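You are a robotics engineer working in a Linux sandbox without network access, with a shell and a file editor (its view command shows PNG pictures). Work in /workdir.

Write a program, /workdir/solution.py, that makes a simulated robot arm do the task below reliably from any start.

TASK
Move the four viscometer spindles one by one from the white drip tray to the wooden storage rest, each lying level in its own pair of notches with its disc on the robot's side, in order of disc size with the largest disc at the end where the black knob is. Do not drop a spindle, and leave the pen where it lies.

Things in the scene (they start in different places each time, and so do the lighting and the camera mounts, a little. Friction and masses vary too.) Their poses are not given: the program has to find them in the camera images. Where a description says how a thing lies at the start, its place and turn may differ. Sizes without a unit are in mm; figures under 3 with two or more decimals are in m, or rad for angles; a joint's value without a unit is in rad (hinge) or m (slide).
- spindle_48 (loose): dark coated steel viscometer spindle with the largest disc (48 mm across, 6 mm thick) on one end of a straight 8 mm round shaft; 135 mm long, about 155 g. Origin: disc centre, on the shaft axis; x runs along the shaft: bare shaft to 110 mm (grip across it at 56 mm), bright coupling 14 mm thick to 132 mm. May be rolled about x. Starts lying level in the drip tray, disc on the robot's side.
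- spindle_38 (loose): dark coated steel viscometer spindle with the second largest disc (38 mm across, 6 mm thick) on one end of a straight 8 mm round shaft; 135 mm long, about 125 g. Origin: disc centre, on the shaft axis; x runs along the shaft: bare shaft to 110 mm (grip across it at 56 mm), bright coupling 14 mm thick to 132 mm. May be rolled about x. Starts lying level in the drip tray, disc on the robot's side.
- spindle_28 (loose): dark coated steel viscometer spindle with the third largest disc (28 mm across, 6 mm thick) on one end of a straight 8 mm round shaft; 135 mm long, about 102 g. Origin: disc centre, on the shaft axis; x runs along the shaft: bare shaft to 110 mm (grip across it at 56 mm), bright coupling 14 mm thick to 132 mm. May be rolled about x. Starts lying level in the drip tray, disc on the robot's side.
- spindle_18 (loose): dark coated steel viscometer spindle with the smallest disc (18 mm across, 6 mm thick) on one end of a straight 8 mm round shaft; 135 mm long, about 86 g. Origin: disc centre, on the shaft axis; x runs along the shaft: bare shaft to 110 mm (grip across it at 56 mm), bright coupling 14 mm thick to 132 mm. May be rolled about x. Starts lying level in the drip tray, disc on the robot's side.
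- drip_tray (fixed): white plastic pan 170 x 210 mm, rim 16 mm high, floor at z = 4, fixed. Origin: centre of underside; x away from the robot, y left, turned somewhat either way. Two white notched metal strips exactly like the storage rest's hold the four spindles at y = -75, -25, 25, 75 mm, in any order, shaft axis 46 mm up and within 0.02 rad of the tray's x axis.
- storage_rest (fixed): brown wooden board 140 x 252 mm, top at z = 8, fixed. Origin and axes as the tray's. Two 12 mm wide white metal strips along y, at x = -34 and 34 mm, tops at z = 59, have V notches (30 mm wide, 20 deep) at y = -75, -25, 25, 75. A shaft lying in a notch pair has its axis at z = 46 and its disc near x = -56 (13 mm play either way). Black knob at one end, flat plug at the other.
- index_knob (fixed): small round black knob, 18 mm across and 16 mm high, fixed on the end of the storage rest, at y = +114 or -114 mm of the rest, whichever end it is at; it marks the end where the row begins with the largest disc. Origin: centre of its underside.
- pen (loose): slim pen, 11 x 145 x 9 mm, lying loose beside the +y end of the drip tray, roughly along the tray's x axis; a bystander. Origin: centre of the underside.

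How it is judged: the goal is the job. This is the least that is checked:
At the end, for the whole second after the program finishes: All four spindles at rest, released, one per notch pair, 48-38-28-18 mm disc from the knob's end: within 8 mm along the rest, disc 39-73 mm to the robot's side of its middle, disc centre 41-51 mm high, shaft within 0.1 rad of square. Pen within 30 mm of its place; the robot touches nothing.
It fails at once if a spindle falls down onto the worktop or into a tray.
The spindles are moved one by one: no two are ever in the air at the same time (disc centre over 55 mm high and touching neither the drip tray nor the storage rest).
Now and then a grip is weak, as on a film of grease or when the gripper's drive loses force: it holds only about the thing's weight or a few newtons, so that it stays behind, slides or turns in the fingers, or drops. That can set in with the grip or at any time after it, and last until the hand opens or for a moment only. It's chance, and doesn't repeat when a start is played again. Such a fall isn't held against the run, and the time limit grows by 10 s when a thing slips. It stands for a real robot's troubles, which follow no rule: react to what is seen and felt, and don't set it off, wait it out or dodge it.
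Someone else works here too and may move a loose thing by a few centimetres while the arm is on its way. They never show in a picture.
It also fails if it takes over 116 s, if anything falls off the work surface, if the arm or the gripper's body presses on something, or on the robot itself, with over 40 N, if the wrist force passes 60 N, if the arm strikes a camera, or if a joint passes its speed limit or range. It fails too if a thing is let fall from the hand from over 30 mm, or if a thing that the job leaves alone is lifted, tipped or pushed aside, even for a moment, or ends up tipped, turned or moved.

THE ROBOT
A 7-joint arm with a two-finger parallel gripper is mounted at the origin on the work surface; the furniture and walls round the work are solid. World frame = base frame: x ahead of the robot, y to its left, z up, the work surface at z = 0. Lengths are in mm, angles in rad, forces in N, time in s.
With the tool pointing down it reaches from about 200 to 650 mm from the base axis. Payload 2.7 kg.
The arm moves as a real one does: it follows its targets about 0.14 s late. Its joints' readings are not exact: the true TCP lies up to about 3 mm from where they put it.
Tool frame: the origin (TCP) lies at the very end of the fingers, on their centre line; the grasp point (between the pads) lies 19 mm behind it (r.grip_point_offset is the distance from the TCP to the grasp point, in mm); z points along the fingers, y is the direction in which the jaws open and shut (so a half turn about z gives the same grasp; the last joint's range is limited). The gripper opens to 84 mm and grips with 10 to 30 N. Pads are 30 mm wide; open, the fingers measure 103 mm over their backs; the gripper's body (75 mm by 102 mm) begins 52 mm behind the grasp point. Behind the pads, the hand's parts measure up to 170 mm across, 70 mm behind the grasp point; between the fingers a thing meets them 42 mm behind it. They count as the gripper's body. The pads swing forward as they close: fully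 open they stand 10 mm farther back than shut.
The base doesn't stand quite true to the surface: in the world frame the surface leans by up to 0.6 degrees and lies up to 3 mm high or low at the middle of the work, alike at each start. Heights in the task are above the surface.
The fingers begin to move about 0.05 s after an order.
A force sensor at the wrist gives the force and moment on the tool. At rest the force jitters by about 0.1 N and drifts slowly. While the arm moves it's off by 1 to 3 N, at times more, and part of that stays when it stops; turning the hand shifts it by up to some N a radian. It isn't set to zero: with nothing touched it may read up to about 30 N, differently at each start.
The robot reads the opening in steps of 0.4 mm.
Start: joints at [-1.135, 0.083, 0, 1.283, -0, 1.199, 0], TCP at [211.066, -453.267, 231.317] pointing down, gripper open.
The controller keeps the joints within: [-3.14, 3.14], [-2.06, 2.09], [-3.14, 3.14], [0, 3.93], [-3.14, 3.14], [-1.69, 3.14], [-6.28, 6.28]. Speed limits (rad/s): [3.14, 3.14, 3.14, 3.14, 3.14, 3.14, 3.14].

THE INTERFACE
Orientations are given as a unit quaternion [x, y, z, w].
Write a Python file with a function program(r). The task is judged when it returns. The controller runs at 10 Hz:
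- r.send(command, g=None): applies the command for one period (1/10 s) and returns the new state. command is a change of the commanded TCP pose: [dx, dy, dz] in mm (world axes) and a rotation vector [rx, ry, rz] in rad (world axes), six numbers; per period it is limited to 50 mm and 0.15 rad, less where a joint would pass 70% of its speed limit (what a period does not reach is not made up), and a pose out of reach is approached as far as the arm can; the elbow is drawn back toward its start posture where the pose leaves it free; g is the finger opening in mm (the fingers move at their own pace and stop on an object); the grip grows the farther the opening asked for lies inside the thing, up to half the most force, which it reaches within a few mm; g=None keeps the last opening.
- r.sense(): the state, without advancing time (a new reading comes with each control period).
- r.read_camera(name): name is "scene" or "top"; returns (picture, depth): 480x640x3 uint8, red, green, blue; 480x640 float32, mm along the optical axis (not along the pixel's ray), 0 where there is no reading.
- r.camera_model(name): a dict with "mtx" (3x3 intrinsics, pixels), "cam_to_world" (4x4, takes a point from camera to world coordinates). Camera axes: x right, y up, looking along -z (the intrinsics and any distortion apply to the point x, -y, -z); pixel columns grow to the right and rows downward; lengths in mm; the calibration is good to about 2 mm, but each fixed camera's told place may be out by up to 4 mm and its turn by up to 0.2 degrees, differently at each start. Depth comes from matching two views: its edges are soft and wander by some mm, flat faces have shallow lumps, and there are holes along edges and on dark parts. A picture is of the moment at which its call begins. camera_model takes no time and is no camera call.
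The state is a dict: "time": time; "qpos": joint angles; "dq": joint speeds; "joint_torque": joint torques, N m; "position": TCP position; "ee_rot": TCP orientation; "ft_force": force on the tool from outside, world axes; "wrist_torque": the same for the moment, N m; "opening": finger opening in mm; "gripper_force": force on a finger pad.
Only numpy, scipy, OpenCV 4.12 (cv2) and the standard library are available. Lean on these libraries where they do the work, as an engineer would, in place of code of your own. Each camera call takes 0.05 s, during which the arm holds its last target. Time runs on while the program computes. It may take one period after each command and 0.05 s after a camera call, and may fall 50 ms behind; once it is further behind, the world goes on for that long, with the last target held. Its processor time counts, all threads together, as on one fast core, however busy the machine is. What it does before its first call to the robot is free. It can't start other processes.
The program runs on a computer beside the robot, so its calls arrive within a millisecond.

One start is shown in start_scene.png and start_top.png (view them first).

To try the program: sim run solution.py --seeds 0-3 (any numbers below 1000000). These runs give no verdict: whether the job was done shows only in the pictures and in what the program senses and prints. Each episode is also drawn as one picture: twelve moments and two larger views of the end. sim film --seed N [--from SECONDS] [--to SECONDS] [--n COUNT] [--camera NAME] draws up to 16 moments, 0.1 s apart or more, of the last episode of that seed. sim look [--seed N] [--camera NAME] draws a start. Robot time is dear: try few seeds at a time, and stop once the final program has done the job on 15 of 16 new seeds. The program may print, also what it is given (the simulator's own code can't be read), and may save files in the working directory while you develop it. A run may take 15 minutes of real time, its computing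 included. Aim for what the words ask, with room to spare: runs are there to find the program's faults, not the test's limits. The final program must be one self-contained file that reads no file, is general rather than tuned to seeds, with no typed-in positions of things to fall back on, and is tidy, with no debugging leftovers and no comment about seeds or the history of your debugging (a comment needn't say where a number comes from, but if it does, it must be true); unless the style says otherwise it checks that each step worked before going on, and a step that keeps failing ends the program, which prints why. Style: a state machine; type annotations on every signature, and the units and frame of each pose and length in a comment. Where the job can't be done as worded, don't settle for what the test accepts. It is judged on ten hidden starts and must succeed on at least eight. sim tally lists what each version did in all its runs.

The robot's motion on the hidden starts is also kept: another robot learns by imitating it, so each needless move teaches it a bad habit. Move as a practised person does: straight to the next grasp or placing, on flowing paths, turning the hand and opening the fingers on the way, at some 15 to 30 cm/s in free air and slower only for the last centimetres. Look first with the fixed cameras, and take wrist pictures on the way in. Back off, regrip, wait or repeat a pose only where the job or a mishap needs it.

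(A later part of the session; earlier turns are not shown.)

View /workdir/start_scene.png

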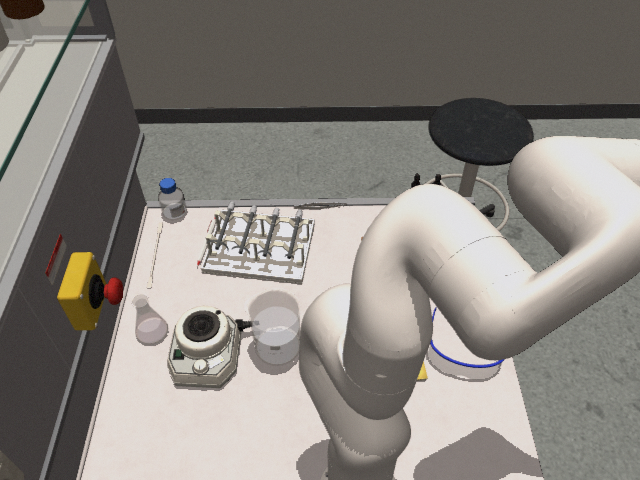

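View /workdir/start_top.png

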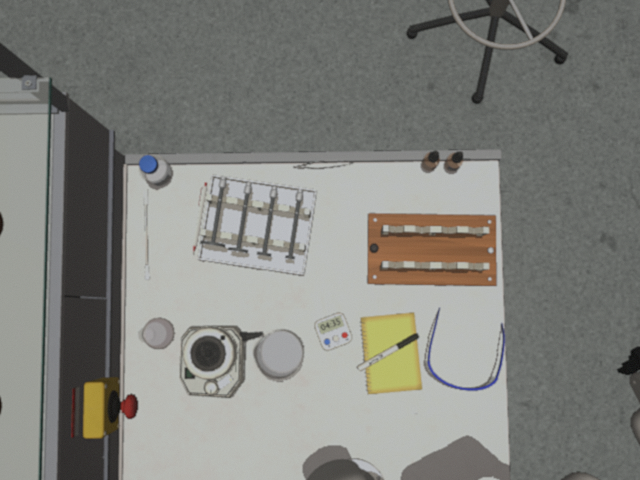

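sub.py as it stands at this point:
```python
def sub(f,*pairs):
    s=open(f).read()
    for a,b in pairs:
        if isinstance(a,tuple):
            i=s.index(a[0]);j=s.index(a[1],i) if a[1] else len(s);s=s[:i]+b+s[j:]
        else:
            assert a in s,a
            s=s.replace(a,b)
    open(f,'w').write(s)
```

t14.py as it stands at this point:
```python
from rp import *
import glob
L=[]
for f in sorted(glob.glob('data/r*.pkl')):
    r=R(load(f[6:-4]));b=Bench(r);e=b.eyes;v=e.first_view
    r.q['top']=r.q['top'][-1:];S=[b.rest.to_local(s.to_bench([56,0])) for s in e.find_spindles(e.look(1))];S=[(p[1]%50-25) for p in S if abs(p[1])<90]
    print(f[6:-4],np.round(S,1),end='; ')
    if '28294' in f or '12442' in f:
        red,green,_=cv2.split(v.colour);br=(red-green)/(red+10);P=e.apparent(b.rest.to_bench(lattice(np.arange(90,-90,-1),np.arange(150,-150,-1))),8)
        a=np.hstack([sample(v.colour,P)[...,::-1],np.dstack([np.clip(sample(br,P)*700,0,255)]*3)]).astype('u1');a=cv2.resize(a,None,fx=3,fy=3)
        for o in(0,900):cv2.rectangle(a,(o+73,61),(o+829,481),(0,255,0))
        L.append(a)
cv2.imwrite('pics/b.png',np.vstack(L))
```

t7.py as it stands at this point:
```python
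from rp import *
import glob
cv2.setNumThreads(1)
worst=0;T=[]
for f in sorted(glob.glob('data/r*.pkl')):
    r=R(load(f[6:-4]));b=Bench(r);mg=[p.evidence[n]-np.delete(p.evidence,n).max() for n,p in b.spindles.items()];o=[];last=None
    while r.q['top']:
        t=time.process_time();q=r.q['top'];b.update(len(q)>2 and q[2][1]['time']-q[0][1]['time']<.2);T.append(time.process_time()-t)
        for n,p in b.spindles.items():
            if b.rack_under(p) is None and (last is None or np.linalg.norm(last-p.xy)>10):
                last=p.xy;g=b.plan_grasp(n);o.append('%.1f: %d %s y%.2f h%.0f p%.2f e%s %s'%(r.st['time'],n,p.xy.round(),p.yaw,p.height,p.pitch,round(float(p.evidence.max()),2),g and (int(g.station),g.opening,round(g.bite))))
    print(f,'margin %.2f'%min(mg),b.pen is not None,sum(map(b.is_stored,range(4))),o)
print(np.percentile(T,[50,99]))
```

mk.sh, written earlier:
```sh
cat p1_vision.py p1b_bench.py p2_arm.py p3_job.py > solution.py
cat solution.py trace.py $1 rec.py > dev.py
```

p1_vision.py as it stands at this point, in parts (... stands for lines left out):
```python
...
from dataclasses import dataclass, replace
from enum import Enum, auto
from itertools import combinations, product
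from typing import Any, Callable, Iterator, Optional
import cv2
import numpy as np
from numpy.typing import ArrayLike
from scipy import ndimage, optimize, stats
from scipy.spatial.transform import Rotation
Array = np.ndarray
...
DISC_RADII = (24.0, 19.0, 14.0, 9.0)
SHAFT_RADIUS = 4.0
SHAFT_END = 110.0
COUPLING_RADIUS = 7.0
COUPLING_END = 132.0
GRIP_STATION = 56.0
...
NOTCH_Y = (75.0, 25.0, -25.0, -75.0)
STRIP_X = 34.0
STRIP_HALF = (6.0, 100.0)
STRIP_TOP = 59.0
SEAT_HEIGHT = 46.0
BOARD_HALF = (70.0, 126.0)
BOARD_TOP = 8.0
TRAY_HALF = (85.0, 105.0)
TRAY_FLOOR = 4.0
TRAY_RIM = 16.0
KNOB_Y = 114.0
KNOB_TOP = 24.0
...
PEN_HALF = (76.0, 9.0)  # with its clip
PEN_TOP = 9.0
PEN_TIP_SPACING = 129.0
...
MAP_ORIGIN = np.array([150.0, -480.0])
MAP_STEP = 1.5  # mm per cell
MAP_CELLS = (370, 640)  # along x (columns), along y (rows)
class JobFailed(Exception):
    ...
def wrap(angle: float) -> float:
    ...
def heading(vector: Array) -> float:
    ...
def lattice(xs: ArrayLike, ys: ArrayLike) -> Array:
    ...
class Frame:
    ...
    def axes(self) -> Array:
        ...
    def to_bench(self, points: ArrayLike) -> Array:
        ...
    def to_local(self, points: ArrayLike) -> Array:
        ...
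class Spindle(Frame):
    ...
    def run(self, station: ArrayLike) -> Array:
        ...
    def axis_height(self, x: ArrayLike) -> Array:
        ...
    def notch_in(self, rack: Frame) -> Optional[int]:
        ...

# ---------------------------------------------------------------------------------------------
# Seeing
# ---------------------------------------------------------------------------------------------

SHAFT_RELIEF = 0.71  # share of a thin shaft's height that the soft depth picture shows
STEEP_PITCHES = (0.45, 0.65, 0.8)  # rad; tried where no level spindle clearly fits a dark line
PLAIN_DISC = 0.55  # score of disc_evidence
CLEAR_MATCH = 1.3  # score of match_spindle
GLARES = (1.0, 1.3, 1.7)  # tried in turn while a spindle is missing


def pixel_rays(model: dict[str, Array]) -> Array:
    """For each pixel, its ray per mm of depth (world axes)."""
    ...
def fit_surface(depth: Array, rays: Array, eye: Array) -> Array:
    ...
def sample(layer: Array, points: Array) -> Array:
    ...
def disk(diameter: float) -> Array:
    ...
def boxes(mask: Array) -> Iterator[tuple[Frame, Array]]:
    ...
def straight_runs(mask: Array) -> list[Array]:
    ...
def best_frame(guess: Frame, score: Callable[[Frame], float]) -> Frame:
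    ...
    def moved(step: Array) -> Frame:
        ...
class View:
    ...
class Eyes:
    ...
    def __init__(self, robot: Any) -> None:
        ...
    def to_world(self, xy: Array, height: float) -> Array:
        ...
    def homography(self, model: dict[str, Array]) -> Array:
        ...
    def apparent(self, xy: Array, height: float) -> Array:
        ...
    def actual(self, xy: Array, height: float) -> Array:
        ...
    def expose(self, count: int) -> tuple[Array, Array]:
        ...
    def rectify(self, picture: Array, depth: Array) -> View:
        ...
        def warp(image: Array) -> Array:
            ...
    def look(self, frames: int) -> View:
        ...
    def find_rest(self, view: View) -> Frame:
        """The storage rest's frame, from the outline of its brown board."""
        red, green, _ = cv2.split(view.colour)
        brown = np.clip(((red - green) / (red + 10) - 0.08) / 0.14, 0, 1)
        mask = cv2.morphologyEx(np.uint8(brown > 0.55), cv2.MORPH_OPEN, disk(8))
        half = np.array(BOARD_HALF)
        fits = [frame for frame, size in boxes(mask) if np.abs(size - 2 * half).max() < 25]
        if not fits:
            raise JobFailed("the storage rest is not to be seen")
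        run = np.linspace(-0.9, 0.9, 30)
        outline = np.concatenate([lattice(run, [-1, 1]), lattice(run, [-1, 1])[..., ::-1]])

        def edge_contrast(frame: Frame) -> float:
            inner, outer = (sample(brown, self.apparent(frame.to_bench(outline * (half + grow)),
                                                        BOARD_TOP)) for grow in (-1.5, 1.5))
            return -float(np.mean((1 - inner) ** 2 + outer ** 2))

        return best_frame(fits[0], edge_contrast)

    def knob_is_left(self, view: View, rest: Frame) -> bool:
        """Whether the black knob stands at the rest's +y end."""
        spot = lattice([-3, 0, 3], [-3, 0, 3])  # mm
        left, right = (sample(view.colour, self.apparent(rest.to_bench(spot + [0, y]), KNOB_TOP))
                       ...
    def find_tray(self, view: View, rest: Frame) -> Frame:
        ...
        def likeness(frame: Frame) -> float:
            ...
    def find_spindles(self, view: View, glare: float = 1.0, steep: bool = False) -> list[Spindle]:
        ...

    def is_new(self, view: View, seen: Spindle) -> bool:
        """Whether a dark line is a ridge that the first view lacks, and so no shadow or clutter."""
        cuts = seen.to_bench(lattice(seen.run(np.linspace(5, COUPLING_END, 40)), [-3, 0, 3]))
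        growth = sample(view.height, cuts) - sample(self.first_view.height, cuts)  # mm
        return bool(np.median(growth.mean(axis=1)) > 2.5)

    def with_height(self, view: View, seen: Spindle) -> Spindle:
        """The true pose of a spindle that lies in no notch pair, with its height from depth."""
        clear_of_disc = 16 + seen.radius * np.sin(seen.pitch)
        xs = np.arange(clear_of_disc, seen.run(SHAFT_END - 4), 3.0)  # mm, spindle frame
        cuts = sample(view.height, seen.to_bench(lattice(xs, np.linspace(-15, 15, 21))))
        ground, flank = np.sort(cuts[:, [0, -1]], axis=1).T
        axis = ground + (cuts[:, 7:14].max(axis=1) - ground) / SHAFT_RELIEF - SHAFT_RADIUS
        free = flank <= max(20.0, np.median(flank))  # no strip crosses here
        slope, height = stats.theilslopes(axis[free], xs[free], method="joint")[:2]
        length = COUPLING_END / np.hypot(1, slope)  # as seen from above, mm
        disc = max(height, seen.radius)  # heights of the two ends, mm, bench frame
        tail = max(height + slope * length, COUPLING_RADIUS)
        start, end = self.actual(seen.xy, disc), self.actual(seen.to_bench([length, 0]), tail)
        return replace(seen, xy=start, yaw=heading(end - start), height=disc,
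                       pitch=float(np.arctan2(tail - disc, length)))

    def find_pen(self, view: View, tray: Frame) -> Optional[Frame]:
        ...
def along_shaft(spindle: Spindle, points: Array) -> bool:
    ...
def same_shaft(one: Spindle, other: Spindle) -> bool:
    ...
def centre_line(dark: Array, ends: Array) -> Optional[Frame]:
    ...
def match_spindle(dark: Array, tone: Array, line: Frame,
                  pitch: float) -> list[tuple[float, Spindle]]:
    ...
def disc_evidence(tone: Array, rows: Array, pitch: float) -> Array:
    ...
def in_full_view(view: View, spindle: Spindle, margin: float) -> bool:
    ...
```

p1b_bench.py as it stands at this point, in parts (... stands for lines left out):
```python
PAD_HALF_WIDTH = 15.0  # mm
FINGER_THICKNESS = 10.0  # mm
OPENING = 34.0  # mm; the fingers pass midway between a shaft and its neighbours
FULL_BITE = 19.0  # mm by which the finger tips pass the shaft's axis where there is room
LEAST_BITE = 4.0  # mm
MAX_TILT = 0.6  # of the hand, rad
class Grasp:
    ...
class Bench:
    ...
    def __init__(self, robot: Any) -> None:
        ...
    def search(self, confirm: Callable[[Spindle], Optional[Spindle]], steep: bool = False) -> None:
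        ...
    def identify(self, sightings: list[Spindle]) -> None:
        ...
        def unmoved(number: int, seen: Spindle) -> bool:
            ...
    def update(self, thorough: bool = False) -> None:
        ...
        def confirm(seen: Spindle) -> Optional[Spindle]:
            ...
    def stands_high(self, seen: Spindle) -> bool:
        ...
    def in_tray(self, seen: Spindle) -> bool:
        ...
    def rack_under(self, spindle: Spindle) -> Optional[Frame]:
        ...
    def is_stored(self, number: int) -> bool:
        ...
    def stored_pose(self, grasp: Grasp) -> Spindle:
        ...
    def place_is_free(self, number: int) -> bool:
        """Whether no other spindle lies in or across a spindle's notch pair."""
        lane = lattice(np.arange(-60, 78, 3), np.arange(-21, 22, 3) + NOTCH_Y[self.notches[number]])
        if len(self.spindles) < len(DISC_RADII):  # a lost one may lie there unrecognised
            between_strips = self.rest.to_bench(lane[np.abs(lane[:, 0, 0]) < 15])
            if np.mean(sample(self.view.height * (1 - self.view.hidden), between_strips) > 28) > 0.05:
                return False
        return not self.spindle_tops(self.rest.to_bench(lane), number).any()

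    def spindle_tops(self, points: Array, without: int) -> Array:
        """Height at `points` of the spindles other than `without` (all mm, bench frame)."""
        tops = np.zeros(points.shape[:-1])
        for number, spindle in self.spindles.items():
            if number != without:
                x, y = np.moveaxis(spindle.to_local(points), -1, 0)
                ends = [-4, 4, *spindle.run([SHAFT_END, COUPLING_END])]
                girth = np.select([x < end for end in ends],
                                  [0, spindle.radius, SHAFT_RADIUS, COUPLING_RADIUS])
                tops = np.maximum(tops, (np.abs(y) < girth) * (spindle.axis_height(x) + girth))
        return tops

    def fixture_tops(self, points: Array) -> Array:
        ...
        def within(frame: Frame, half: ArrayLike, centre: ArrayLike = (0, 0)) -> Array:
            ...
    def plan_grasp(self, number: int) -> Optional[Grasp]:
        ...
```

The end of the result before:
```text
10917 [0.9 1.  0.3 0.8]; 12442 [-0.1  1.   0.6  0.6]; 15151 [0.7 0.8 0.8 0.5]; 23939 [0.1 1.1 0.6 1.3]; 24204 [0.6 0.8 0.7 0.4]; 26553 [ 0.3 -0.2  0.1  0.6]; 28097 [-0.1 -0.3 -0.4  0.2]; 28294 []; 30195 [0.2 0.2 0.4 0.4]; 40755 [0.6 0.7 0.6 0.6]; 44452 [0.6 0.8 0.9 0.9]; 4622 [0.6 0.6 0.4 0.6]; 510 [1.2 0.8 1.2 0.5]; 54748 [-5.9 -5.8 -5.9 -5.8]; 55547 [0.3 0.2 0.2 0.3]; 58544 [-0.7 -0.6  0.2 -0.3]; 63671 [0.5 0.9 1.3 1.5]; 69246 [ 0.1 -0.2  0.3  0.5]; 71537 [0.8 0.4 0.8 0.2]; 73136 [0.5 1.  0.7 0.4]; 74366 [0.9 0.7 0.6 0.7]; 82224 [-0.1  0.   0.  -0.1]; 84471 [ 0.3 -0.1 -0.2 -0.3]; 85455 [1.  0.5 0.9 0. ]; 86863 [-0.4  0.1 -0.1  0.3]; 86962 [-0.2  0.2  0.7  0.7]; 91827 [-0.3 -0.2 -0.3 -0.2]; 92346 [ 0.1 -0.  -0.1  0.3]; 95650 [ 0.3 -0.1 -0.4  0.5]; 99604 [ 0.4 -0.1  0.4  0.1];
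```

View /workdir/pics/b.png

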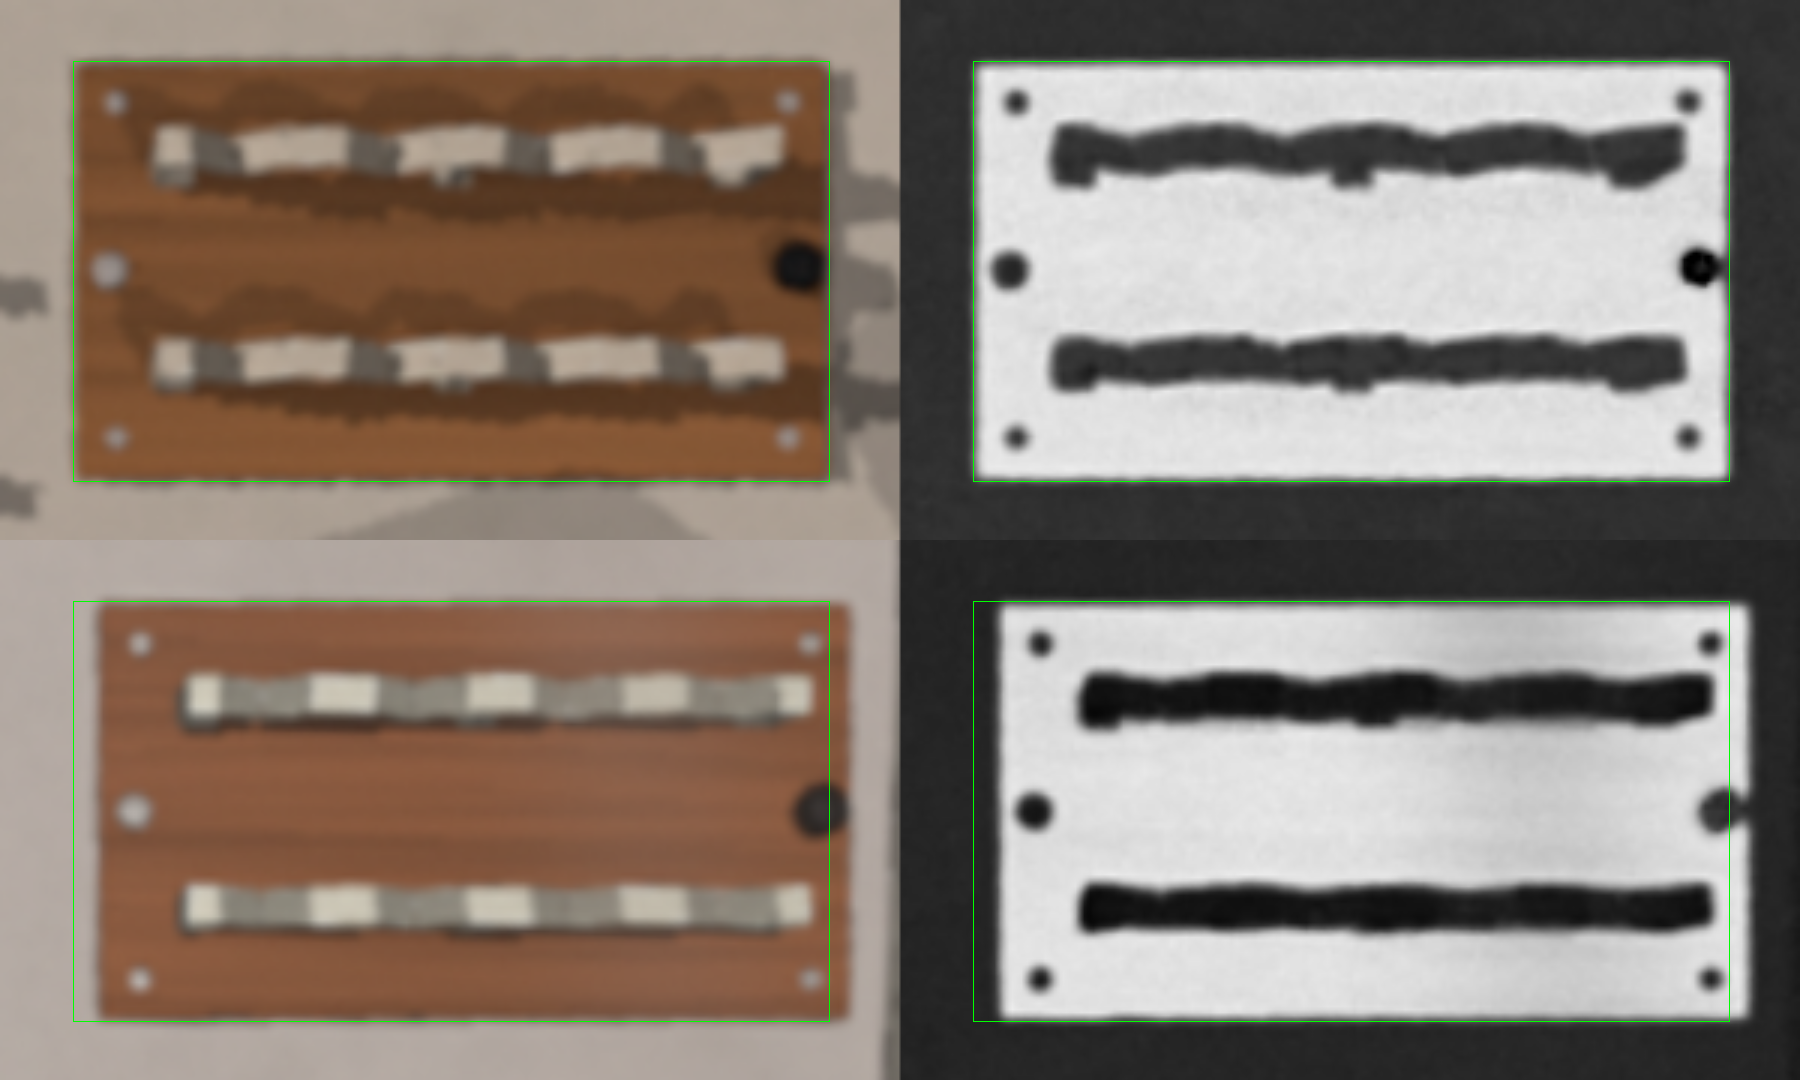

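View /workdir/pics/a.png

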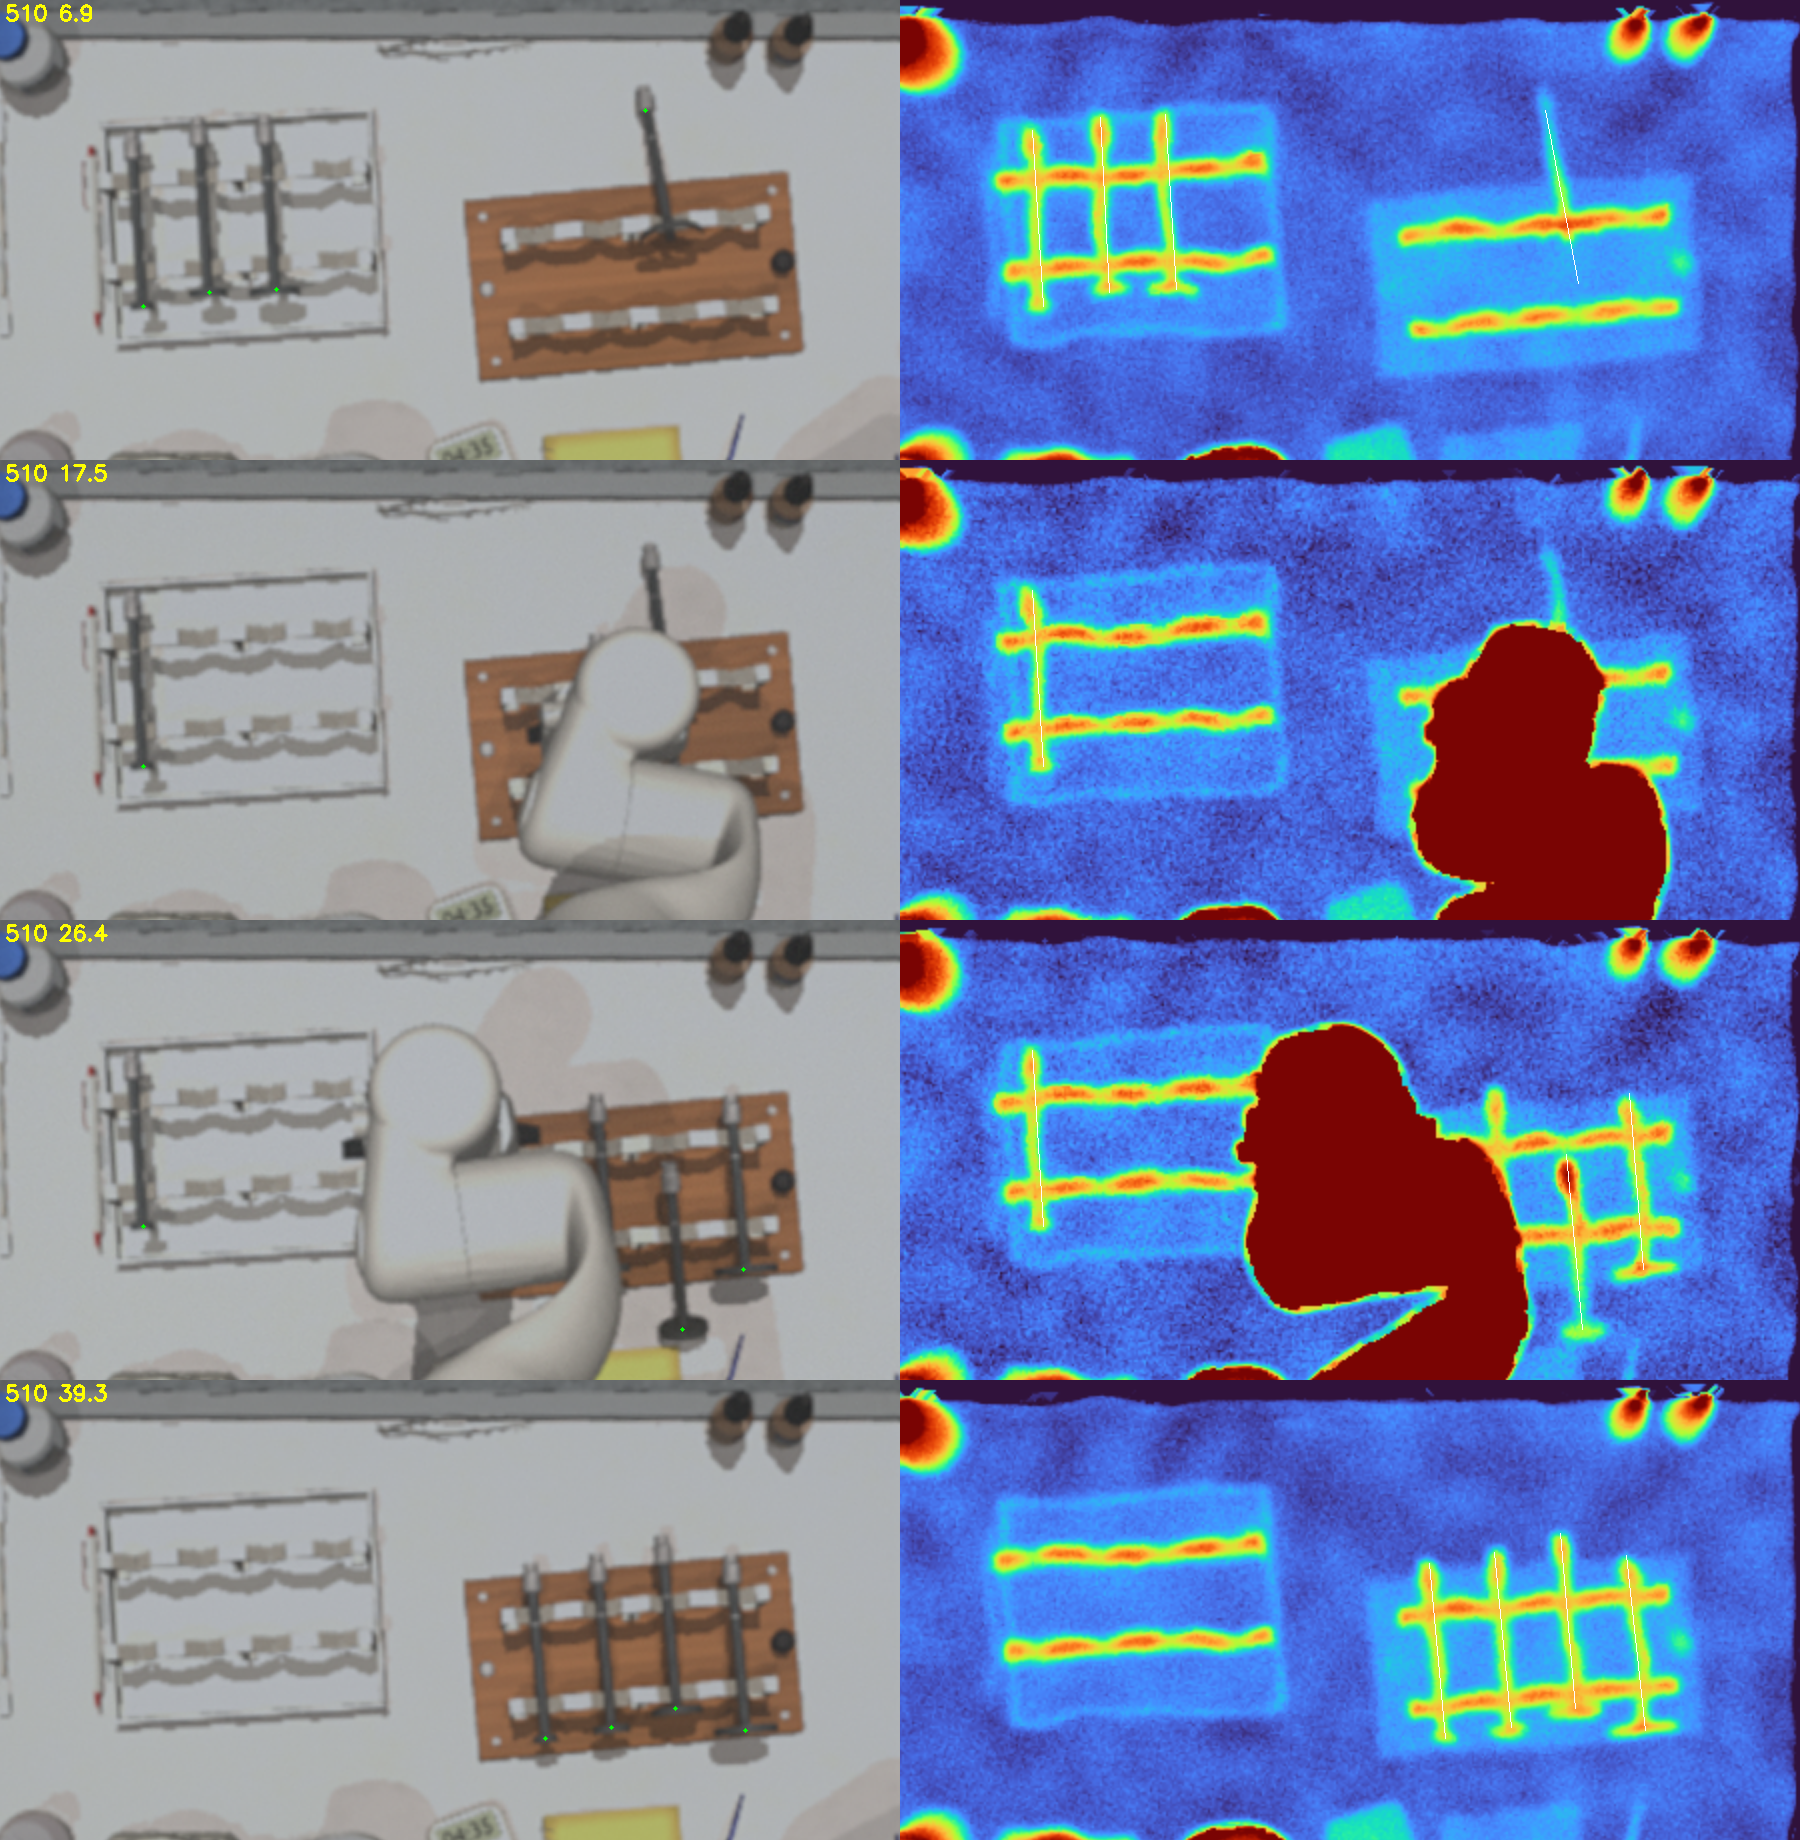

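```bash
cd /workdir; python3 - <<'E'
from sub import sub
sub('p1_vision.py',
("        return best_frame(fits[0], edge_contrast)","        return best_frame(Frame(self.actual(fits[0].xy, BOARD_TOP), fits[0].yaw), edge_contrast)"),
("        run = np.linspace(-0.9","        brown = cv2.GaussianBlur(brown, (0, 0), 2)  # so that the edges draw the fit from afar\n        run = np.linspace(-0.9"),
(("        cuts = seen.to_bench(lattice(seen.run(np.linspace(5, COUP","    def with_height"),'''        cuts = seen.to_bench(lattice(seen.run(np.linspace(5, SHAFT_END, 36)), [-3, 0, 3]))
        growth = sample(view.height, cuts) - sample(self.first_view.height, cuts)  # mm
        before, now = (sample(v.shade, cuts).min(axis=1) + 1 for v in (self.first_view, view))
        return bool(np.median(growth.mean(axis=1)) > 2.5 and np.median(before / now) > 1.3)

'''),
("PLAIN_DISC = 0.55","PLAIN_DISC = 0.45"))
sub('p1b_bench.py',
(("        lane = lattice","    def spindle_tops"),'''        lane = Frame(self.rest.to_bench([0, NOTCH_Y[self.notches[number]]]), self.rest.yaw)
        xs = np.arange(-60, 78, 3)  # mm, rack frame
        if len(self.spindles) < len(DISC_RADII):  # a lost one may lie there unrecognised
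            off_strips = lattice(xs[np.abs(np.abs(xs) - STRIP_X) > 14], np.arange(-15, 16, 3))
            heights = sample(self.view.height * (1 - self.view.hidden), lane.to_bench(off_strips))
            if np.mean(heights > 24) > 0.02:
                return False
        return not self.spindle_tops(lane.to_bench(lattice(xs, np.arange(-21, 22, 3))), number).any()

'''))
E
sh mk.sh h_drop.py; cp dev.py dev_drop.py; python3 t14.py; echo; python3 t7.py | grep -v ' \[\]$' | cut -c1-220; python3 t13.py | tail -1; awk 'length>100{print FILENAME": "FNR": "length}' p[123]*_*.py; cat p1b_bench.py p3_job.py
```

```text
10917 [0.9 0.9 0.3 0.8]; 12442 [-0.1  1.   0.7  0.7]; 15151 [0.6 0.7 0.7 0.5]; 23939 [0.1 1.2 0.6 1.4]; 24204 [0.6 0.8 0.7 0.4]; 26553 [ 0.4 -0.1  0.1  0.6]; 28097 [-0.1 -0.2 -0.3  0.3]; 28294 []; 30195 [0.2 0.1 0.3 0.3]; 40755 [0.5 0.6 0.6 0.5]; 44452 [0.7 0.8 0.9 0.9]; 4622 [0.7 0.7 0.5 0.7]; 510 [1.1 0.8 1.2 0.5]; 54748 [-0.   0.1  0.   0.1]; 55547 [0.3 0.3 0.3 0.3]; 58544 [-0.7 -0.7  0.1 -0.4]; 63671 [0.5 0.9 1.3 1.5]; 69246 [ 0.2 -0.2  0.4  0.5]; 71537 [0.7 0.3 0.7 0.1]; 73136 [0.5 0.9 0.6 0.3]; 74366 [1.  0.8 0.7 0.8]; 82224 [-0.   0.1  0.1 -0. ]; 84471 [ 0.2 -0.1 -0.2 -0.4]; 85455 [1.  0.5 0.9 0. ]; 86863 [-0.4  0.2 -0.   0.4]; 86962 [-0.2  0.3  0.8  0.7]; 91827 [-0.3 -0.3 -0.3 -0.3]; 92346 [ 0.1 -0.  -0.2  0.2]; 95650 [ 0.2 -0.2 -0.4  0.5]; 99604 [ 0.3 -0.2  0.3 -0. ]; 
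data/r30195.pkl margin 0.56 True 4 ['24.1: 3 [412. -10.] y-0.12 h16 p-0.00 e1.22 (68, 34.0, 7)']
data/r510.pkl margin 0.52 True 4 ['7.0: 0 [582. -98.] y-3.00 h15 p0.33 e0.52 (54, 34.0, 19)', '19.5: 0 [ 490. -110.] y0.09 h49 p-0.34 e0.62 (56, 34.0, 19)', '19.5: 1 [ 357. -126.] y0.14 h24 p0.36 e1.25 None', '25.0: 0 [ 
data/r54748.pkl margin 0.84 True 4 ['13.9: 1 [ 427. -120.] y0.36 h65 p-0.22 e1.2 (46, 34.0, 19)']
data/r71537.pkl margin 0.81 True 4 ['6.8: 0 [504.   4.] y0.65 h30 p-0.18 e0.95 (60, 34.0, 9)']
data/r82224.pkl margin 0.87 True 4 ['17.8: 2 [519.  59.] y-0.61 h14 p-0.05 e1.08 (54, 34.0, 9)']
data/r84471.pkl margin 0.69 True 3 ['6.8: 0 [460.  18.] y0.16 h28 p-0.16 e1.1 (68, 34.0, 5)']
[0.16 0.44]
(480, 640, 3) 80 [ 0.21 -0.03  0.12  0.58 50.19] [ 0.34  0.07  0.6   3.09 94.48]
p1_vision.py: 181: 101
p1b_bench.py: 59: 102
p1b_bench.py: 134: 101
p1b_bench.py: 154: 103
p3_job.py: 82: 103
p3_job.py: 176: 101
p3_job.py: 208: 101


# ---------------------------------------------------------------------------------------------
# Keeping track and planning grasps
# ---------------------------------------------------------------------------------------------

PAD_HALF_WIDTH = 15.0  # mm
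FINGER_THICKNESS = 10.0  # mm
OPENING = 34.0  # mm; the fingers pass midway between a shaft and its neighbours
FULL_BITE = 19.0  # mm by which the finger tips pass the shaft's axis where there is room
LEAST_BITE = 4.0  # mm
MAX_TILT = 0.6  # of the hand, rad


@dataclass(frozen=True)
class Grasp:
    """How to take hold of a spindle."""

    number: int
    spindle: Spindle
    station: float  # middle of the pads, mm along the shaft
    opening: float  # on the way in, mm
    bite: float  # mm by which the finger tips pass the shaft's axis
    racked: bool  # whether the spindle lies in a notch pair
    sag: float = 0.0  # by which the disc end has since swung down in the fingers, rad


class Bench:
    """What is known about the things on the bench."""

    def __init__(self, robot: Any) -> None:
        self.eyes = Eyes(robot)
        view = self.view = self.eyes.first_view
        self.rest = self.eyes.find_rest(view)
        self.tray = self.eyes.find_tray(view, self.rest)
        self.pen = self.eyes.find_pen(view, self.tray)
        self.clutter = cv2.medianBlur(view.height, 5)  # map of heights, mm, bench frame
        # For each spindle, the index in NOTCH_Y of its place on the rest.
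        self.notches = [0, 1, 2, 3] if self.eyes.knob_is_left(view, self.rest) else [3, 2, 1, 0]
        self.spindles: dict[int, Spindle] = {}  # by number; one in the hand or lost is absent
        self.in_sight: set[int] = set()  # numbers of those in the latest view
        self.search(lambda seen: seen if self.in_tray(seen)
                    and abs(seen.yaw - self.tray.yaw) < 0.1 else None)
        if len(self.spindles) < len(DISC_RADII):
            raise JobFailed(f"only {len(self.spindles)} spindles are to be seen in the tray")
        # The spindles show the tray's pose more sharply than depth does.
        middles = [spindle.to_bench([GRIP_STATION, 0]) for spindle in self.spindles.values()]
        shift = self.tray.to_local(np.mean(middles, axis=0)) * [0.6, 1.0]  # mm, rack frame
        self.tray = Frame(self.tray.to_bench(shift),
                          float(np.median([spindle.yaw for spindle in self.spindles.values()])))

    def search(self, confirm: Callable[[Spindle], Optional[Spindle]], steep: bool = False) -> None:
        """Find the spindles in the latest view; `confirm` gives a shape's true pose, or None."""
        before = self.spindles
        shapes: list[Spindle] = []
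        sightings: list[Spindle] = []
        for glare in GLARES:
            for shape in self.eyes.find_spindles(self.view, glare, steep):
                if not any(same_shaft(shape, other) for other in shapes) and (seen := confirm(shape)):
                    shapes.append(shape)
                    sightings.append(seen)
            self.spindles = before
            self.identify(sightings)
            if len(self.spindles) == len(DISC_RADII):
                break

    def identify(self, sightings: list[Spindle]) -> None:
        """Match sightings to spindles by disc size and last place; hidden ones stay as known."""
        def unmoved(number: int, seen: Spindle) -> bool:
            known = self.spindles.get(number)
            return known is not None and bool(np.linalg.norm(known.xy - seen.xy) < 12)

        numbers = [n for n in range(len(DISC_RADII))
                   if n not in self.spindles or in_full_view(self.view, self.spindles[n], 8)
                   or any(unmoved(n, seen) for seen in sightings)]
        merit = np.array([[seen.evidence[n] + 0.5 * unmoved(n, seen) for seen in sightings]
                          for n in numbers]).reshape(len(numbers), len(sightings))
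        self.spindles = {n: known for n, known in self.spindles.items() if n not in numbers}
        matched = {numbers[row]: replace(sightings[column], radius=DISC_RADII[numbers[row]])
                   for row, column in zip(*optimize.linear_sum_assignment(merit, maximize=True))}
        self.spindles.update(matched)
        self.in_sight = set(matched)

    def update(self, thorough: bool = False) -> None:
        """Look at the bench again; only a thorough look finds spindles outside the notches."""
        def confirm(seen: Spindle) -> Optional[Spindle]:
            if self.rack_under(seen) is not None and self.stands_high(seen):
                return seen
            if (thorough and seen.evidence.max() > PLAIN_DISC
                    and (self.in_tray(seen) or self.eyes.is_new(self.view, seen))):
                return self.eyes.with_height(self.view, seen)
            return None

        self.view = self.eyes.look(3 if thorough else 1)
        if thorough:
            self.pen = self.eyes.find_pen(self.view, self.tray) or self.pen
        self.search(confirm, steep=thorough)

    def stands_high(self, seen: Spindle) -> bool:
        """Whether a shape in the latest view is well above the racks' floors, unlike a shadow."""
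        shaft = seen.to_bench(lattice(seen.run(np.linspace(5, SHAFT_END, 21)), [-3, 0, 3]))
        return bool(np.percentile(sample(self.view.height, shaft).max(axis=1), 30) > 22)

    def in_tray(self, seen: Spindle) -> bool:
        """Whether a shape in the latest view is something lying on the tray's strips."""
        middle = self.tray.to_local(seen.to_bench([GRIP_STATION, 0]))  # mm, rack frame
        return bool(np.all(np.abs(middle) < TRAY_HALF)) and self.stands_high(seen)

    def rack_under(self, spindle: Spindle) -> Optional[Frame]:
        """The rack in whose notches a spindle lies, if any."""
        return next((r for r in (self.tray, self.rest) if spindle.notch_in(r) is not None), None)

    def is_stored(self, number: int) -> bool:
        """Whether a spindle lies as it should in its own notch pair."""
        spindle = self.spindles.get(number)
        return (spindle is not None and spindle.notch_in(self.rest) == self.notches[number]
                and abs(self.rest.to_local(spindle.xy)[0] + GRIP_STATION) < 11)

    def stored_pose(self, grasp: Grasp) -> Spindle:
        """Where the spindle is to lie; disc and pads share the play that the strips leave."""
        disc_x = 0.4 * (grasp.station - GRIP_STATION) - grasp.station  # mm, rack frame
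        return replace(grasp.spindle, yaw=self.rest.yaw, height=SEAT_HEIGHT, pitch=0.0,
                       xy=self.rest.to_bench([disc_x, NOTCH_Y[self.notches[grasp.number]]]))

    def place_is_free(self, number: int) -> bool:
        """Whether no other spindle lies in or across a spindle's notch pair."""
        lane = Frame(self.rest.to_bench([0, NOTCH_Y[self.notches[number]]]), self.rest.yaw)
        xs = np.arange(-60, 78, 3)  # mm, rack frame
        if len(self.spindles) < len(DISC_RADII):  # a lost one may lie there unrecognised
            off_strips = lattice(xs[np.abs(np.abs(xs) - STRIP_X) > 14], np.arange(-15, 16, 3))
            heights = sample(self.view.height * (1 - self.view.hidden), lane.to_bench(off_strips))
            if np.mean(heights > 24) > 0.02:
                return False
        return not self.spindle_tops(lane.to_bench(lattice(xs, np.arange(-21, 22, 3))), number).any()

    def spindle_tops(self, points: Array, without: int) -> Array:
        """Height at `points` of the spindles other than `without` (all mm, bench frame)."""
        tops = np.zeros(points.shape[:-1])
        for number, spindle in self.spindles.items():
            if number != without:
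                x, y = np.moveaxis(spindle.to_local(points), -1, 0)
                ends = [-4, 4, *spindle.run([SHAFT_END, COUPLING_END])]
                girth = np.select([x < end for end in ends],
                                  [0, spindle.radius, SHAFT_RADIUS, COUPLING_RADIUS])
                tops = np.maximum(tops, (np.abs(y) < girth) * (spindle.axis_height(x) + girth))
        return tops

    def fixture_tops(self, points: Array) -> Array:
        """Height at `points` of everything but the spindles (all mm, bench frame)."""
        def within(frame: Frame, half: ArrayLike, centre: ArrayLike = (0, 0)) -> Array:
            return np.all(np.abs(frame.to_local(points) - centre) < half, axis=-1)

        clutter = sample(self.clutter, points)
        at_racks = within(self.tray, np.add(TRAY_HALF, 12)) | within(self.rest, np.add(BOARD_HALF, 12))
        tray_inside = within(self.tray, np.subtract(TRAY_HALF, 4))
        knob = (0, KNOB_Y if self.notches[0] == 0 else -KNOB_Y)
        layers = [clutter * (~at_racks & (clutter > 7)),
                  np.where(tray_inside, TRAY_FLOOR, TRAY_RIM * within(self.tray, TRAY_HALF)),
                  BOARD_TOP * within(self.rest, BOARD_HALF), KNOB_TOP * within(self.rest, 9, knob)]
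        layers += [STRIP_TOP * within(rack, STRIP_HALF, (x, 0))
                   for rack in (self.tray, self.rest) for x in (-STRIP_X, STRIP_X)]
        if self.pen is not None:  # counted taller than it is, as it must not even be touched
            layers.append(2 * PEN_TOP * within(self.pen, PEN_HALF))
        return np.max(layers, axis=0)

    def plan_grasp(self, number: int) -> Optional[Grasp]:
        """A grasp near the middle of the shaft that leaves room for the fingers, if any."""
        spindle = self.spindles[number]
        rack = self.rack_under(spindle)
        if rack is not None:
            middle = spindle.to_local(rack.xy)[0]  # between the strips, mm, spindle frame
            station = np.clip(GRIP_STATION, middle - 1, middle + 1)
            return Grasp(number, spindle, float(station), OPENING, FULL_BITE, True)
        if abs(spindle.pitch) > MAX_TILT:
            return None
        options = []
        lean = FULL_BITE / 2 * np.sin(spindle.pitch)  # mm; tilted finger tips reach farther
        stations = GRIP_STATION + np.arange(-14, 15, 2)
        for station, gap, margin in product(stations, (13, 8, 4.5), (11, 8, 5, 2.5)):  # all mm
            opening = 2 * (SHAFT_RADIUS + gap)
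            half = [PAD_HALF_WIDTH + abs(lean) + margin,
                    opening / 2 + FINGER_THICKNESS + min(margin, 6)]
            swept = lattice(np.linspace(-1, 1, 15), np.linspace(-1, 1, 21)) * half
            swept[..., 0] += spindle.run(station) + lean  # mm, spindle frame
            points = spindle.to_bench(swept)
            tops = np.maximum(self.fixture_tops(points), self.spindle_tops(points, number))
            room = np.min(np.maximum(spindle.axis_height(swept[..., 0]), COUPLING_RADIUS) - tops)
            bite = min(float(room) - 1, FULL_BITE)
            if bite >= LEAST_BITE:
                merit = min(bite, 13) + margin + 0.5 * gap - 0.025 * (station - GRIP_STATION) ** 2
                options.append((merit, Grasp(number, spindle, station, opening, bite, False)))
        return max(options, key=lambda option: option[0])[1] if options else None


# ---------------------------------------------------------------------------------------------
# The job
# ---------------------------------------------------------------------------------------------

TRAVEL_HEIGHT = 120.0  # of the grasp point, mm, bench frame; the largest disc clears the others
EMPTY_OPENING = 5.5  # mm; fingers closer than this hold no shaft
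FIRM_GRIP = 9.0  # N on a pad
TOUCH_FORCE = 2.5  # N
BUMP_FORCE = 10.0  # N
BLOCKED_FORCE = 20.0  # N
CAMERA_TRIM = (2.0, 0.0)  # mm, world x and y; things tend to be felt this far from where seen
LAST_LOOK = 240.0  # mm; from nearer than this the arm begins to hide what it reaches for
SAG_TILT = 0.48  # rad; the most the fingers can tilt between the strips
MAX_TRIES = 5  # for each spindle
TIME_LIMIT = 116.0  # s
CYCLE_TIME = 10.0  # s to allow for moving one spindle


class State(Enum):
    SURVEY = auto()
    CHOOSE = auto()
    REACH = auto()
    GRIP = auto()
    CARRY = auto()
    PUT_BACK = auto()
    LEVEL = auto()
    SET_DOWN = auto()
    RELEASE = auto()
    INSPECT = auto()
    DONE = auto()


def name(number: int) -> str:
    """A spindle's name for messages."""
    return f"spindle_{2 * DISC_RADII[number]:.0f}"


class Job:
    """The state machine: each state is a method that acts, checks and returns the next state."""

    bench: Bench
    grasp: Grasp  # the one being carried out

    def __init__(self, robot: Any) -> None:
        self.arm = Arm(robot)
        self.home = self.arm.pose()  # a hand pose that hides nothing from the top camera
        self.correction = np.array(CAMERA_TRIM)  # felt minus seen place, mm, world x and y
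        self.tries = [0] * len(DISC_RADII)
        self.inspected = False  # whether nothing was touched since the last clear look

    def run(self) -> None:
        """Run the states until the job is done."""
        actions = {State.SURVEY: self.survey, State.CHOOSE: self.choose, State.REACH: self.reach,
                   State.GRIP: self.grip, State.CARRY: self.carry, State.PUT_BACK: self.put_back,
                   State.LEVEL: self.level, State.SET_DOWN: self.set_down,
                   State.RELEASE: self.release, State.INSPECT: self.inspect}
        state = State.SURVEY
        while state is not State.DONE:
            state = actions[state]()

    def report(self, event: str) -> None:
        """Print a mishap with the spindle at hand."""
        print(f"{self.arm.state['time']:.1f} s: {name(self.grasp.number)} {event}")

    def hand_pose(self, spindle: Spindle) -> Array:
        """The hand pose that holds a spindle lying like this with the current grasp."""
        x = spindle.run(self.grasp.station)  # mm, spindle frame
        pitch = spindle.pitch - self.grasp.sag
        short = FULL_BITE - self.grasp.bite  # mm by which the grasp point stays off the axis
        xy = spindle.to_bench([x - short * np.sin(pitch), 0]) + self.correction
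        height = spindle.axis_height(x) + short * np.cos(pitch)  # mm, bench frame
        return np.append(self.bench.eyes.to_world(xy, height), [spindle.yaw, pitch])

    def path_to(self, goal: Array) -> Array:
        """An arch to a hand pose that clears what stands on the way, higher if tilted."""
        start = self.arm.target
        if np.linalg.norm(((goal - start) * MM_PER_UNIT)[[0, 1, 3, 4]]) < 8:  # already above it
            return np.array([start, goal])
        around = lattice(np.linspace(-60, 60, 9), np.linspace(-60, 60, 9)).reshape(-1, 2)  # mm
        tallest = self.bench.fixture_tops(np.linspace(start[:2], goal[:2], 30)[:, None] + around).max()
        level = self.bench.eyes.to_world(goal[:2], max(TRAVEL_HEIGHT, tallest + 50))[2]
        return arch(start, goal, level + 60 * max(abs(start[4]), abs(goal[4])))

    def holding(self) -> bool:
        """Whether the fingers have closed on a shaft."""
        return EMPTY_OPENING < self.arm.state["opening"] < 2 * SHAFT_RADIUS + 2

    def survey(self) -> State:
        """Find the racks, the knob and the four spindles before the arm hides anything."""
        for _ in range(MAX_TRIES):
            try:
                self.bench = Bench(self.arm.robot)
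                return State.CHOOSE
            except JobFailed as failure:
                reason = failure
        raise reason

    def choose(self) -> State:
        """Pick the largest spindle that is not stored yet and can be moved now."""
        bench = self.bench
        pending = [n for n in range(len(DISC_RADII)) if not bench.is_stored(n)]
        if not self.inspected and (not pending or len(bench.spindles) < len(DISC_RADII)):
            return State.INSPECT
        if not pending:
            return State.DONE
        if self.arm.state["time"] > TIME_LIMIT - CYCLE_TIME:
            raise JobFailed("no time is left for " + ", ".join(map(name, pending)))
        reasons = []
        for number in pending:
            if number not in bench.spindles:
                reason = "is nowhere to be seen"
            elif self.tries[number] >= MAX_TRIES:
                reason = f"is not stored after {MAX_TRIES} tries"
            elif not bench.place_is_free(number):
                reason = "has another spindle in its place"
            elif (grasp := bench.plan_grasp(number)) is None:
                reason = "lies where the fingers have no room"
            else:
                self.grasp = grasp
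                return State.REACH
            reasons.append(f"{name(number)} {reason}")
        if not self.inspected:
            return State.INSPECT
        raise JobFailed("; ".join(reasons))

    def reach(self) -> State:
        """Bring the fingers round the shaft, with a last look before the arm hides it."""
        arm, grasp = self.arm, self.grasp
        goal = self.hand_pose(grasp.spindle)
        if grasp.racked:
            poses = pace(self.path_to(goal), arm.speed(), landing=5)
        else:  # creep the last bit; a shallow grasp goes on until the tips feel the floor
            creep = np.arange(4, -5 if grasp.bite < 12 else -1, -1.3)  # mm above the goal
            poses = np.vstack([pace(self.path_to(goal + 5 * UP), arm.speed(), landing=40),
                               goal + np.outer(creep, UP)])
        looked = not grasp.racked  # a stray spindle has only just been inspected
        self.inspected = False
        for pose in poses:
            arm.step(pose, grasp.opening)
            if not looked and np.linalg.norm((arm.pose() - goal)[:2]) < LAST_LOOK:
                looked = True
                self.bench.update()
                seen = self.bench.spindles.get(grasp.number)
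                if seen is None or np.linalg.norm(seen.xy - grasp.spindle.xy) > 4:
                    self.report("is no longer where it was")
                    arm.brake(grasp.opening)
                    return State.CHOOSE
            force = arm.forces[-1] - arm.usual_force()  # N, world axes
            push = force[2]
            left = arm.pose()[2] - goal[2]  # mm
            if not grasp.racked and left < max(grasp.bite - LEAST_BITE, 8) and push > TOUCH_FORCE:
                arm.relax(1.5)
                break
            if left < 60 and push > BUMP_FORCE:
                self.report("cannot be reached: the fingers met something")
                self.tries[grasp.number] += 1
                self.correction += np.clip(0.4 * force[:2], -3, 3)  # away from what was met
                arm.relax(5)
                return State.INSPECT
        return State.GRIP

    def grip(self) -> State:
        """Close the fingers, letting the hand follow the shaft, and check the hold."""
        arm, grasp = self.arm, self.grasp
        self.tries[grasp.number] += 1
        aimed, zero = arm.target, arm.usual_force()
        firm = 0  # periods in a row
        for _ in range(9):
            gripping = arm.state["gripper_force"] > 1
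            on_floor = not grasp.racked and (arm.forces[-1] - zero)[2] > TOUCH_FORCE
            arm.step(arm.target + gripping * arm.sideways_yield() + 0.7 * on_floor * UP, 0)
            firm = firm + 1 if self.holding() and arm.state["gripper_force"] > FIRM_GRIP else 0
            if firm == 2:
                if grasp.racked:  # the shaft gives way too, so the hand shows only part of the error
                    self.correction += 1.4 * (arm.target + arm.sideways_yield() - aimed)[:2]
                return State.CARRY
            if arm.state["opening"] < EMPTY_OPENING:
                break
        weak = self.holding()
        self.report("is held too weakly" if weak else "is not between the fingers")
        for _ in range(2):
            arm.step(arm.target, grasp.opening)
        return State.GRIP if weak and self.tries[grasp.number] < MAX_TRIES else State.INSPECT

    def carry(self) -> State:
        """Take the spindle to just above its notches, feeling all the way that it is held."""
        arm, grasp = self.arm, self.grasp
        start = last_held = arm.pose()
        goal = self.hand_pose(self.bench.stored_pose(grasp)) + (4 if grasp.racked else 12) * UP
        self.bench.spindles.pop(grasp.number, None)
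        for pose in pace(self.path_to(goal), 0, LANDING_SPEED, landing=5):
            arm.step(pose)
            if arm.state["opening"] < EMPTY_OPENING:
                arm.brake(OPENING)
                if grasp.racked and np.linalg.norm((last_held - start)[:3]) < FULL_BITE + 4:
                    self.report("stayed behind")
                    self.bench.spindles[grasp.number] = grasp.spindle
                    return State.CHOOSE
                self.report("slipped out of the fingers")
                return State.INSPECT
            last_held = arm.pose()
            over_start = np.linalg.norm((last_held - start)[:2]) < 5 and arm.stride[2] > 0
            if grasp.racked and over_start and arm.state["gripper_force"] < FIRM_GRIP:
                self.report("is held too weakly to lift")
                return State.PUT_BACK
            if arm.stride[2] < 0 and np.linalg.norm(arm.forces[-1] - arm.usual_force()) > BUMP_FORCE:
                arm.relax(0)
                disc_heavy = grasp.spindle.radius > 2 * COUPLING_RADIUS
                if disc_heavy and not grasp.sag and last_held[2] > goal[2] + 25:
                    self.report("hangs disc down in the fingers")
                    return State.LEVEL
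                break
        return State.SET_DOWN

    def put_back(self) -> State:
        """Lower a spindle into the notches it is just leaving and let go, for a fresh grip."""
        arm, grasp = self.arm, self.grasp
        self.bench.spindles[grasp.number] = grasp.spindle
        arm.relax(0)
        way_down = np.array([arm.target, self.hand_pose(grasp.spindle)])
        for pose in pace(way_down, 0, landing=15):
            pressing = (arm.forces[-1] - arm.usual_force())[2] > BLOCKED_FORCE
            if pressing or arm.state["opening"] < EMPTY_OPENING:  # it is back already
                arm.relax(1)
                break
            arm.step(pose)
        for _ in range(2):
            arm.step(arm.target, OPENING)
        return State.CHOOSE

    def level(self) -> State:
        """Lift a hanging disc off the strip, to come down again with the hand tilted against it."""
        self.arm.relax(6)
        self.grasp = replace(self.grasp, sag=SAG_TILT, racked=False)
        return State.CARRY

    def set_down(self) -> State:
        """Lower the shaft until the notches carry it, letting their flanks guide the hand."""
        arm = self.arm
        seat = self.hand_pose(self.bench.stored_pose(self.grasp))
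        zero = arm.usual_force()
        while arm.target[2] > seat[2] - 12:
            sink = 2.5 if arm.target[2] > seat[2] + 3 else 1.2  # mm
            arm.step(arm.target + 0.7 * arm.sideways_yield() - sink * UP)
            force = arm.forces[-1] - zero  # N, world axes
            high = arm.pose()[2] - seat[2]  # mm
            if arm.state["opening"] < EMPTY_OPENING:
                self.report("slipped out of the fingers over the rest")
                break
            if high < 4 and force[2] > TOUCH_FORCE:
                break
            # A shaft that has slid or turned in the fingers lands early; pressing on levels it.
            if np.linalg.norm(force) > BLOCKED_FORCE:
                self.report(f"landed {high:.0f} mm early")
                break
        return State.RELEASE

    def release(self) -> State:
        """Let go, and meanwhile look at what the arm has cleared."""
        arm = self.arm
        arm.relax(0, OPENING)
        self.bench.spindles[self.grasp.number] = self.bench.stored_pose(self.grasp)
        self.bench.update()
        for _ in range(10):
            arm.step(arm.target)
            if arm.state["opening"] > 0.6 * OPENING:
                return State.CHOOSE
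        raise JobFailed("the fingers do not open")

    def inspect(self) -> State:
        """Draw back toward the start pose, just far enough to see the spindles in doubt."""
        arm, bench = self.arm, self.bench
        numbers = set(range(len(DISC_RADII)))
        wanted = {self.grasp.number} | (numbers - set(bench.spindles))
        places = [arm.target[:2]]  # to be uncovered, mm, bench frame
        if all(map(bench.is_stored, numbers)):
            wanted = numbers
            places += [bench.rest.to_bench([0, y]) for y in NOTCH_Y]
        nearest = min(places, key=lambda xy: np.linalg.norm(xy - self.home[:2]))
        away = self.home[:2] - nearest
        aside = nearest + away * min(1.0, 235 / np.linalg.norm(away))
        for lookout in (np.append(aside, TRAVEL_HEIGHT + 30), self.home[:3]):
            for pose in pace(self.path_to(np.append(lookout, [bench.rest.yaw, 0])), arm.speed()):
                arm.step(pose)
            arm.step(arm.target)
            bench.update(thorough=True)
            if wanted <= bench.in_sight:
                break
        self.inspected = True
        return State.CHOOSE


def program(r: Any) -> None:
    """Store the four spindles; if that cannot be done, stop and print why."""
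    try:
        Job(r).run()
    except JobFailed as failure:
        print(f"Stopped: {failure}.")
    else:
        print("All four spindles are seen lying in their notches on the storage rest.")
```

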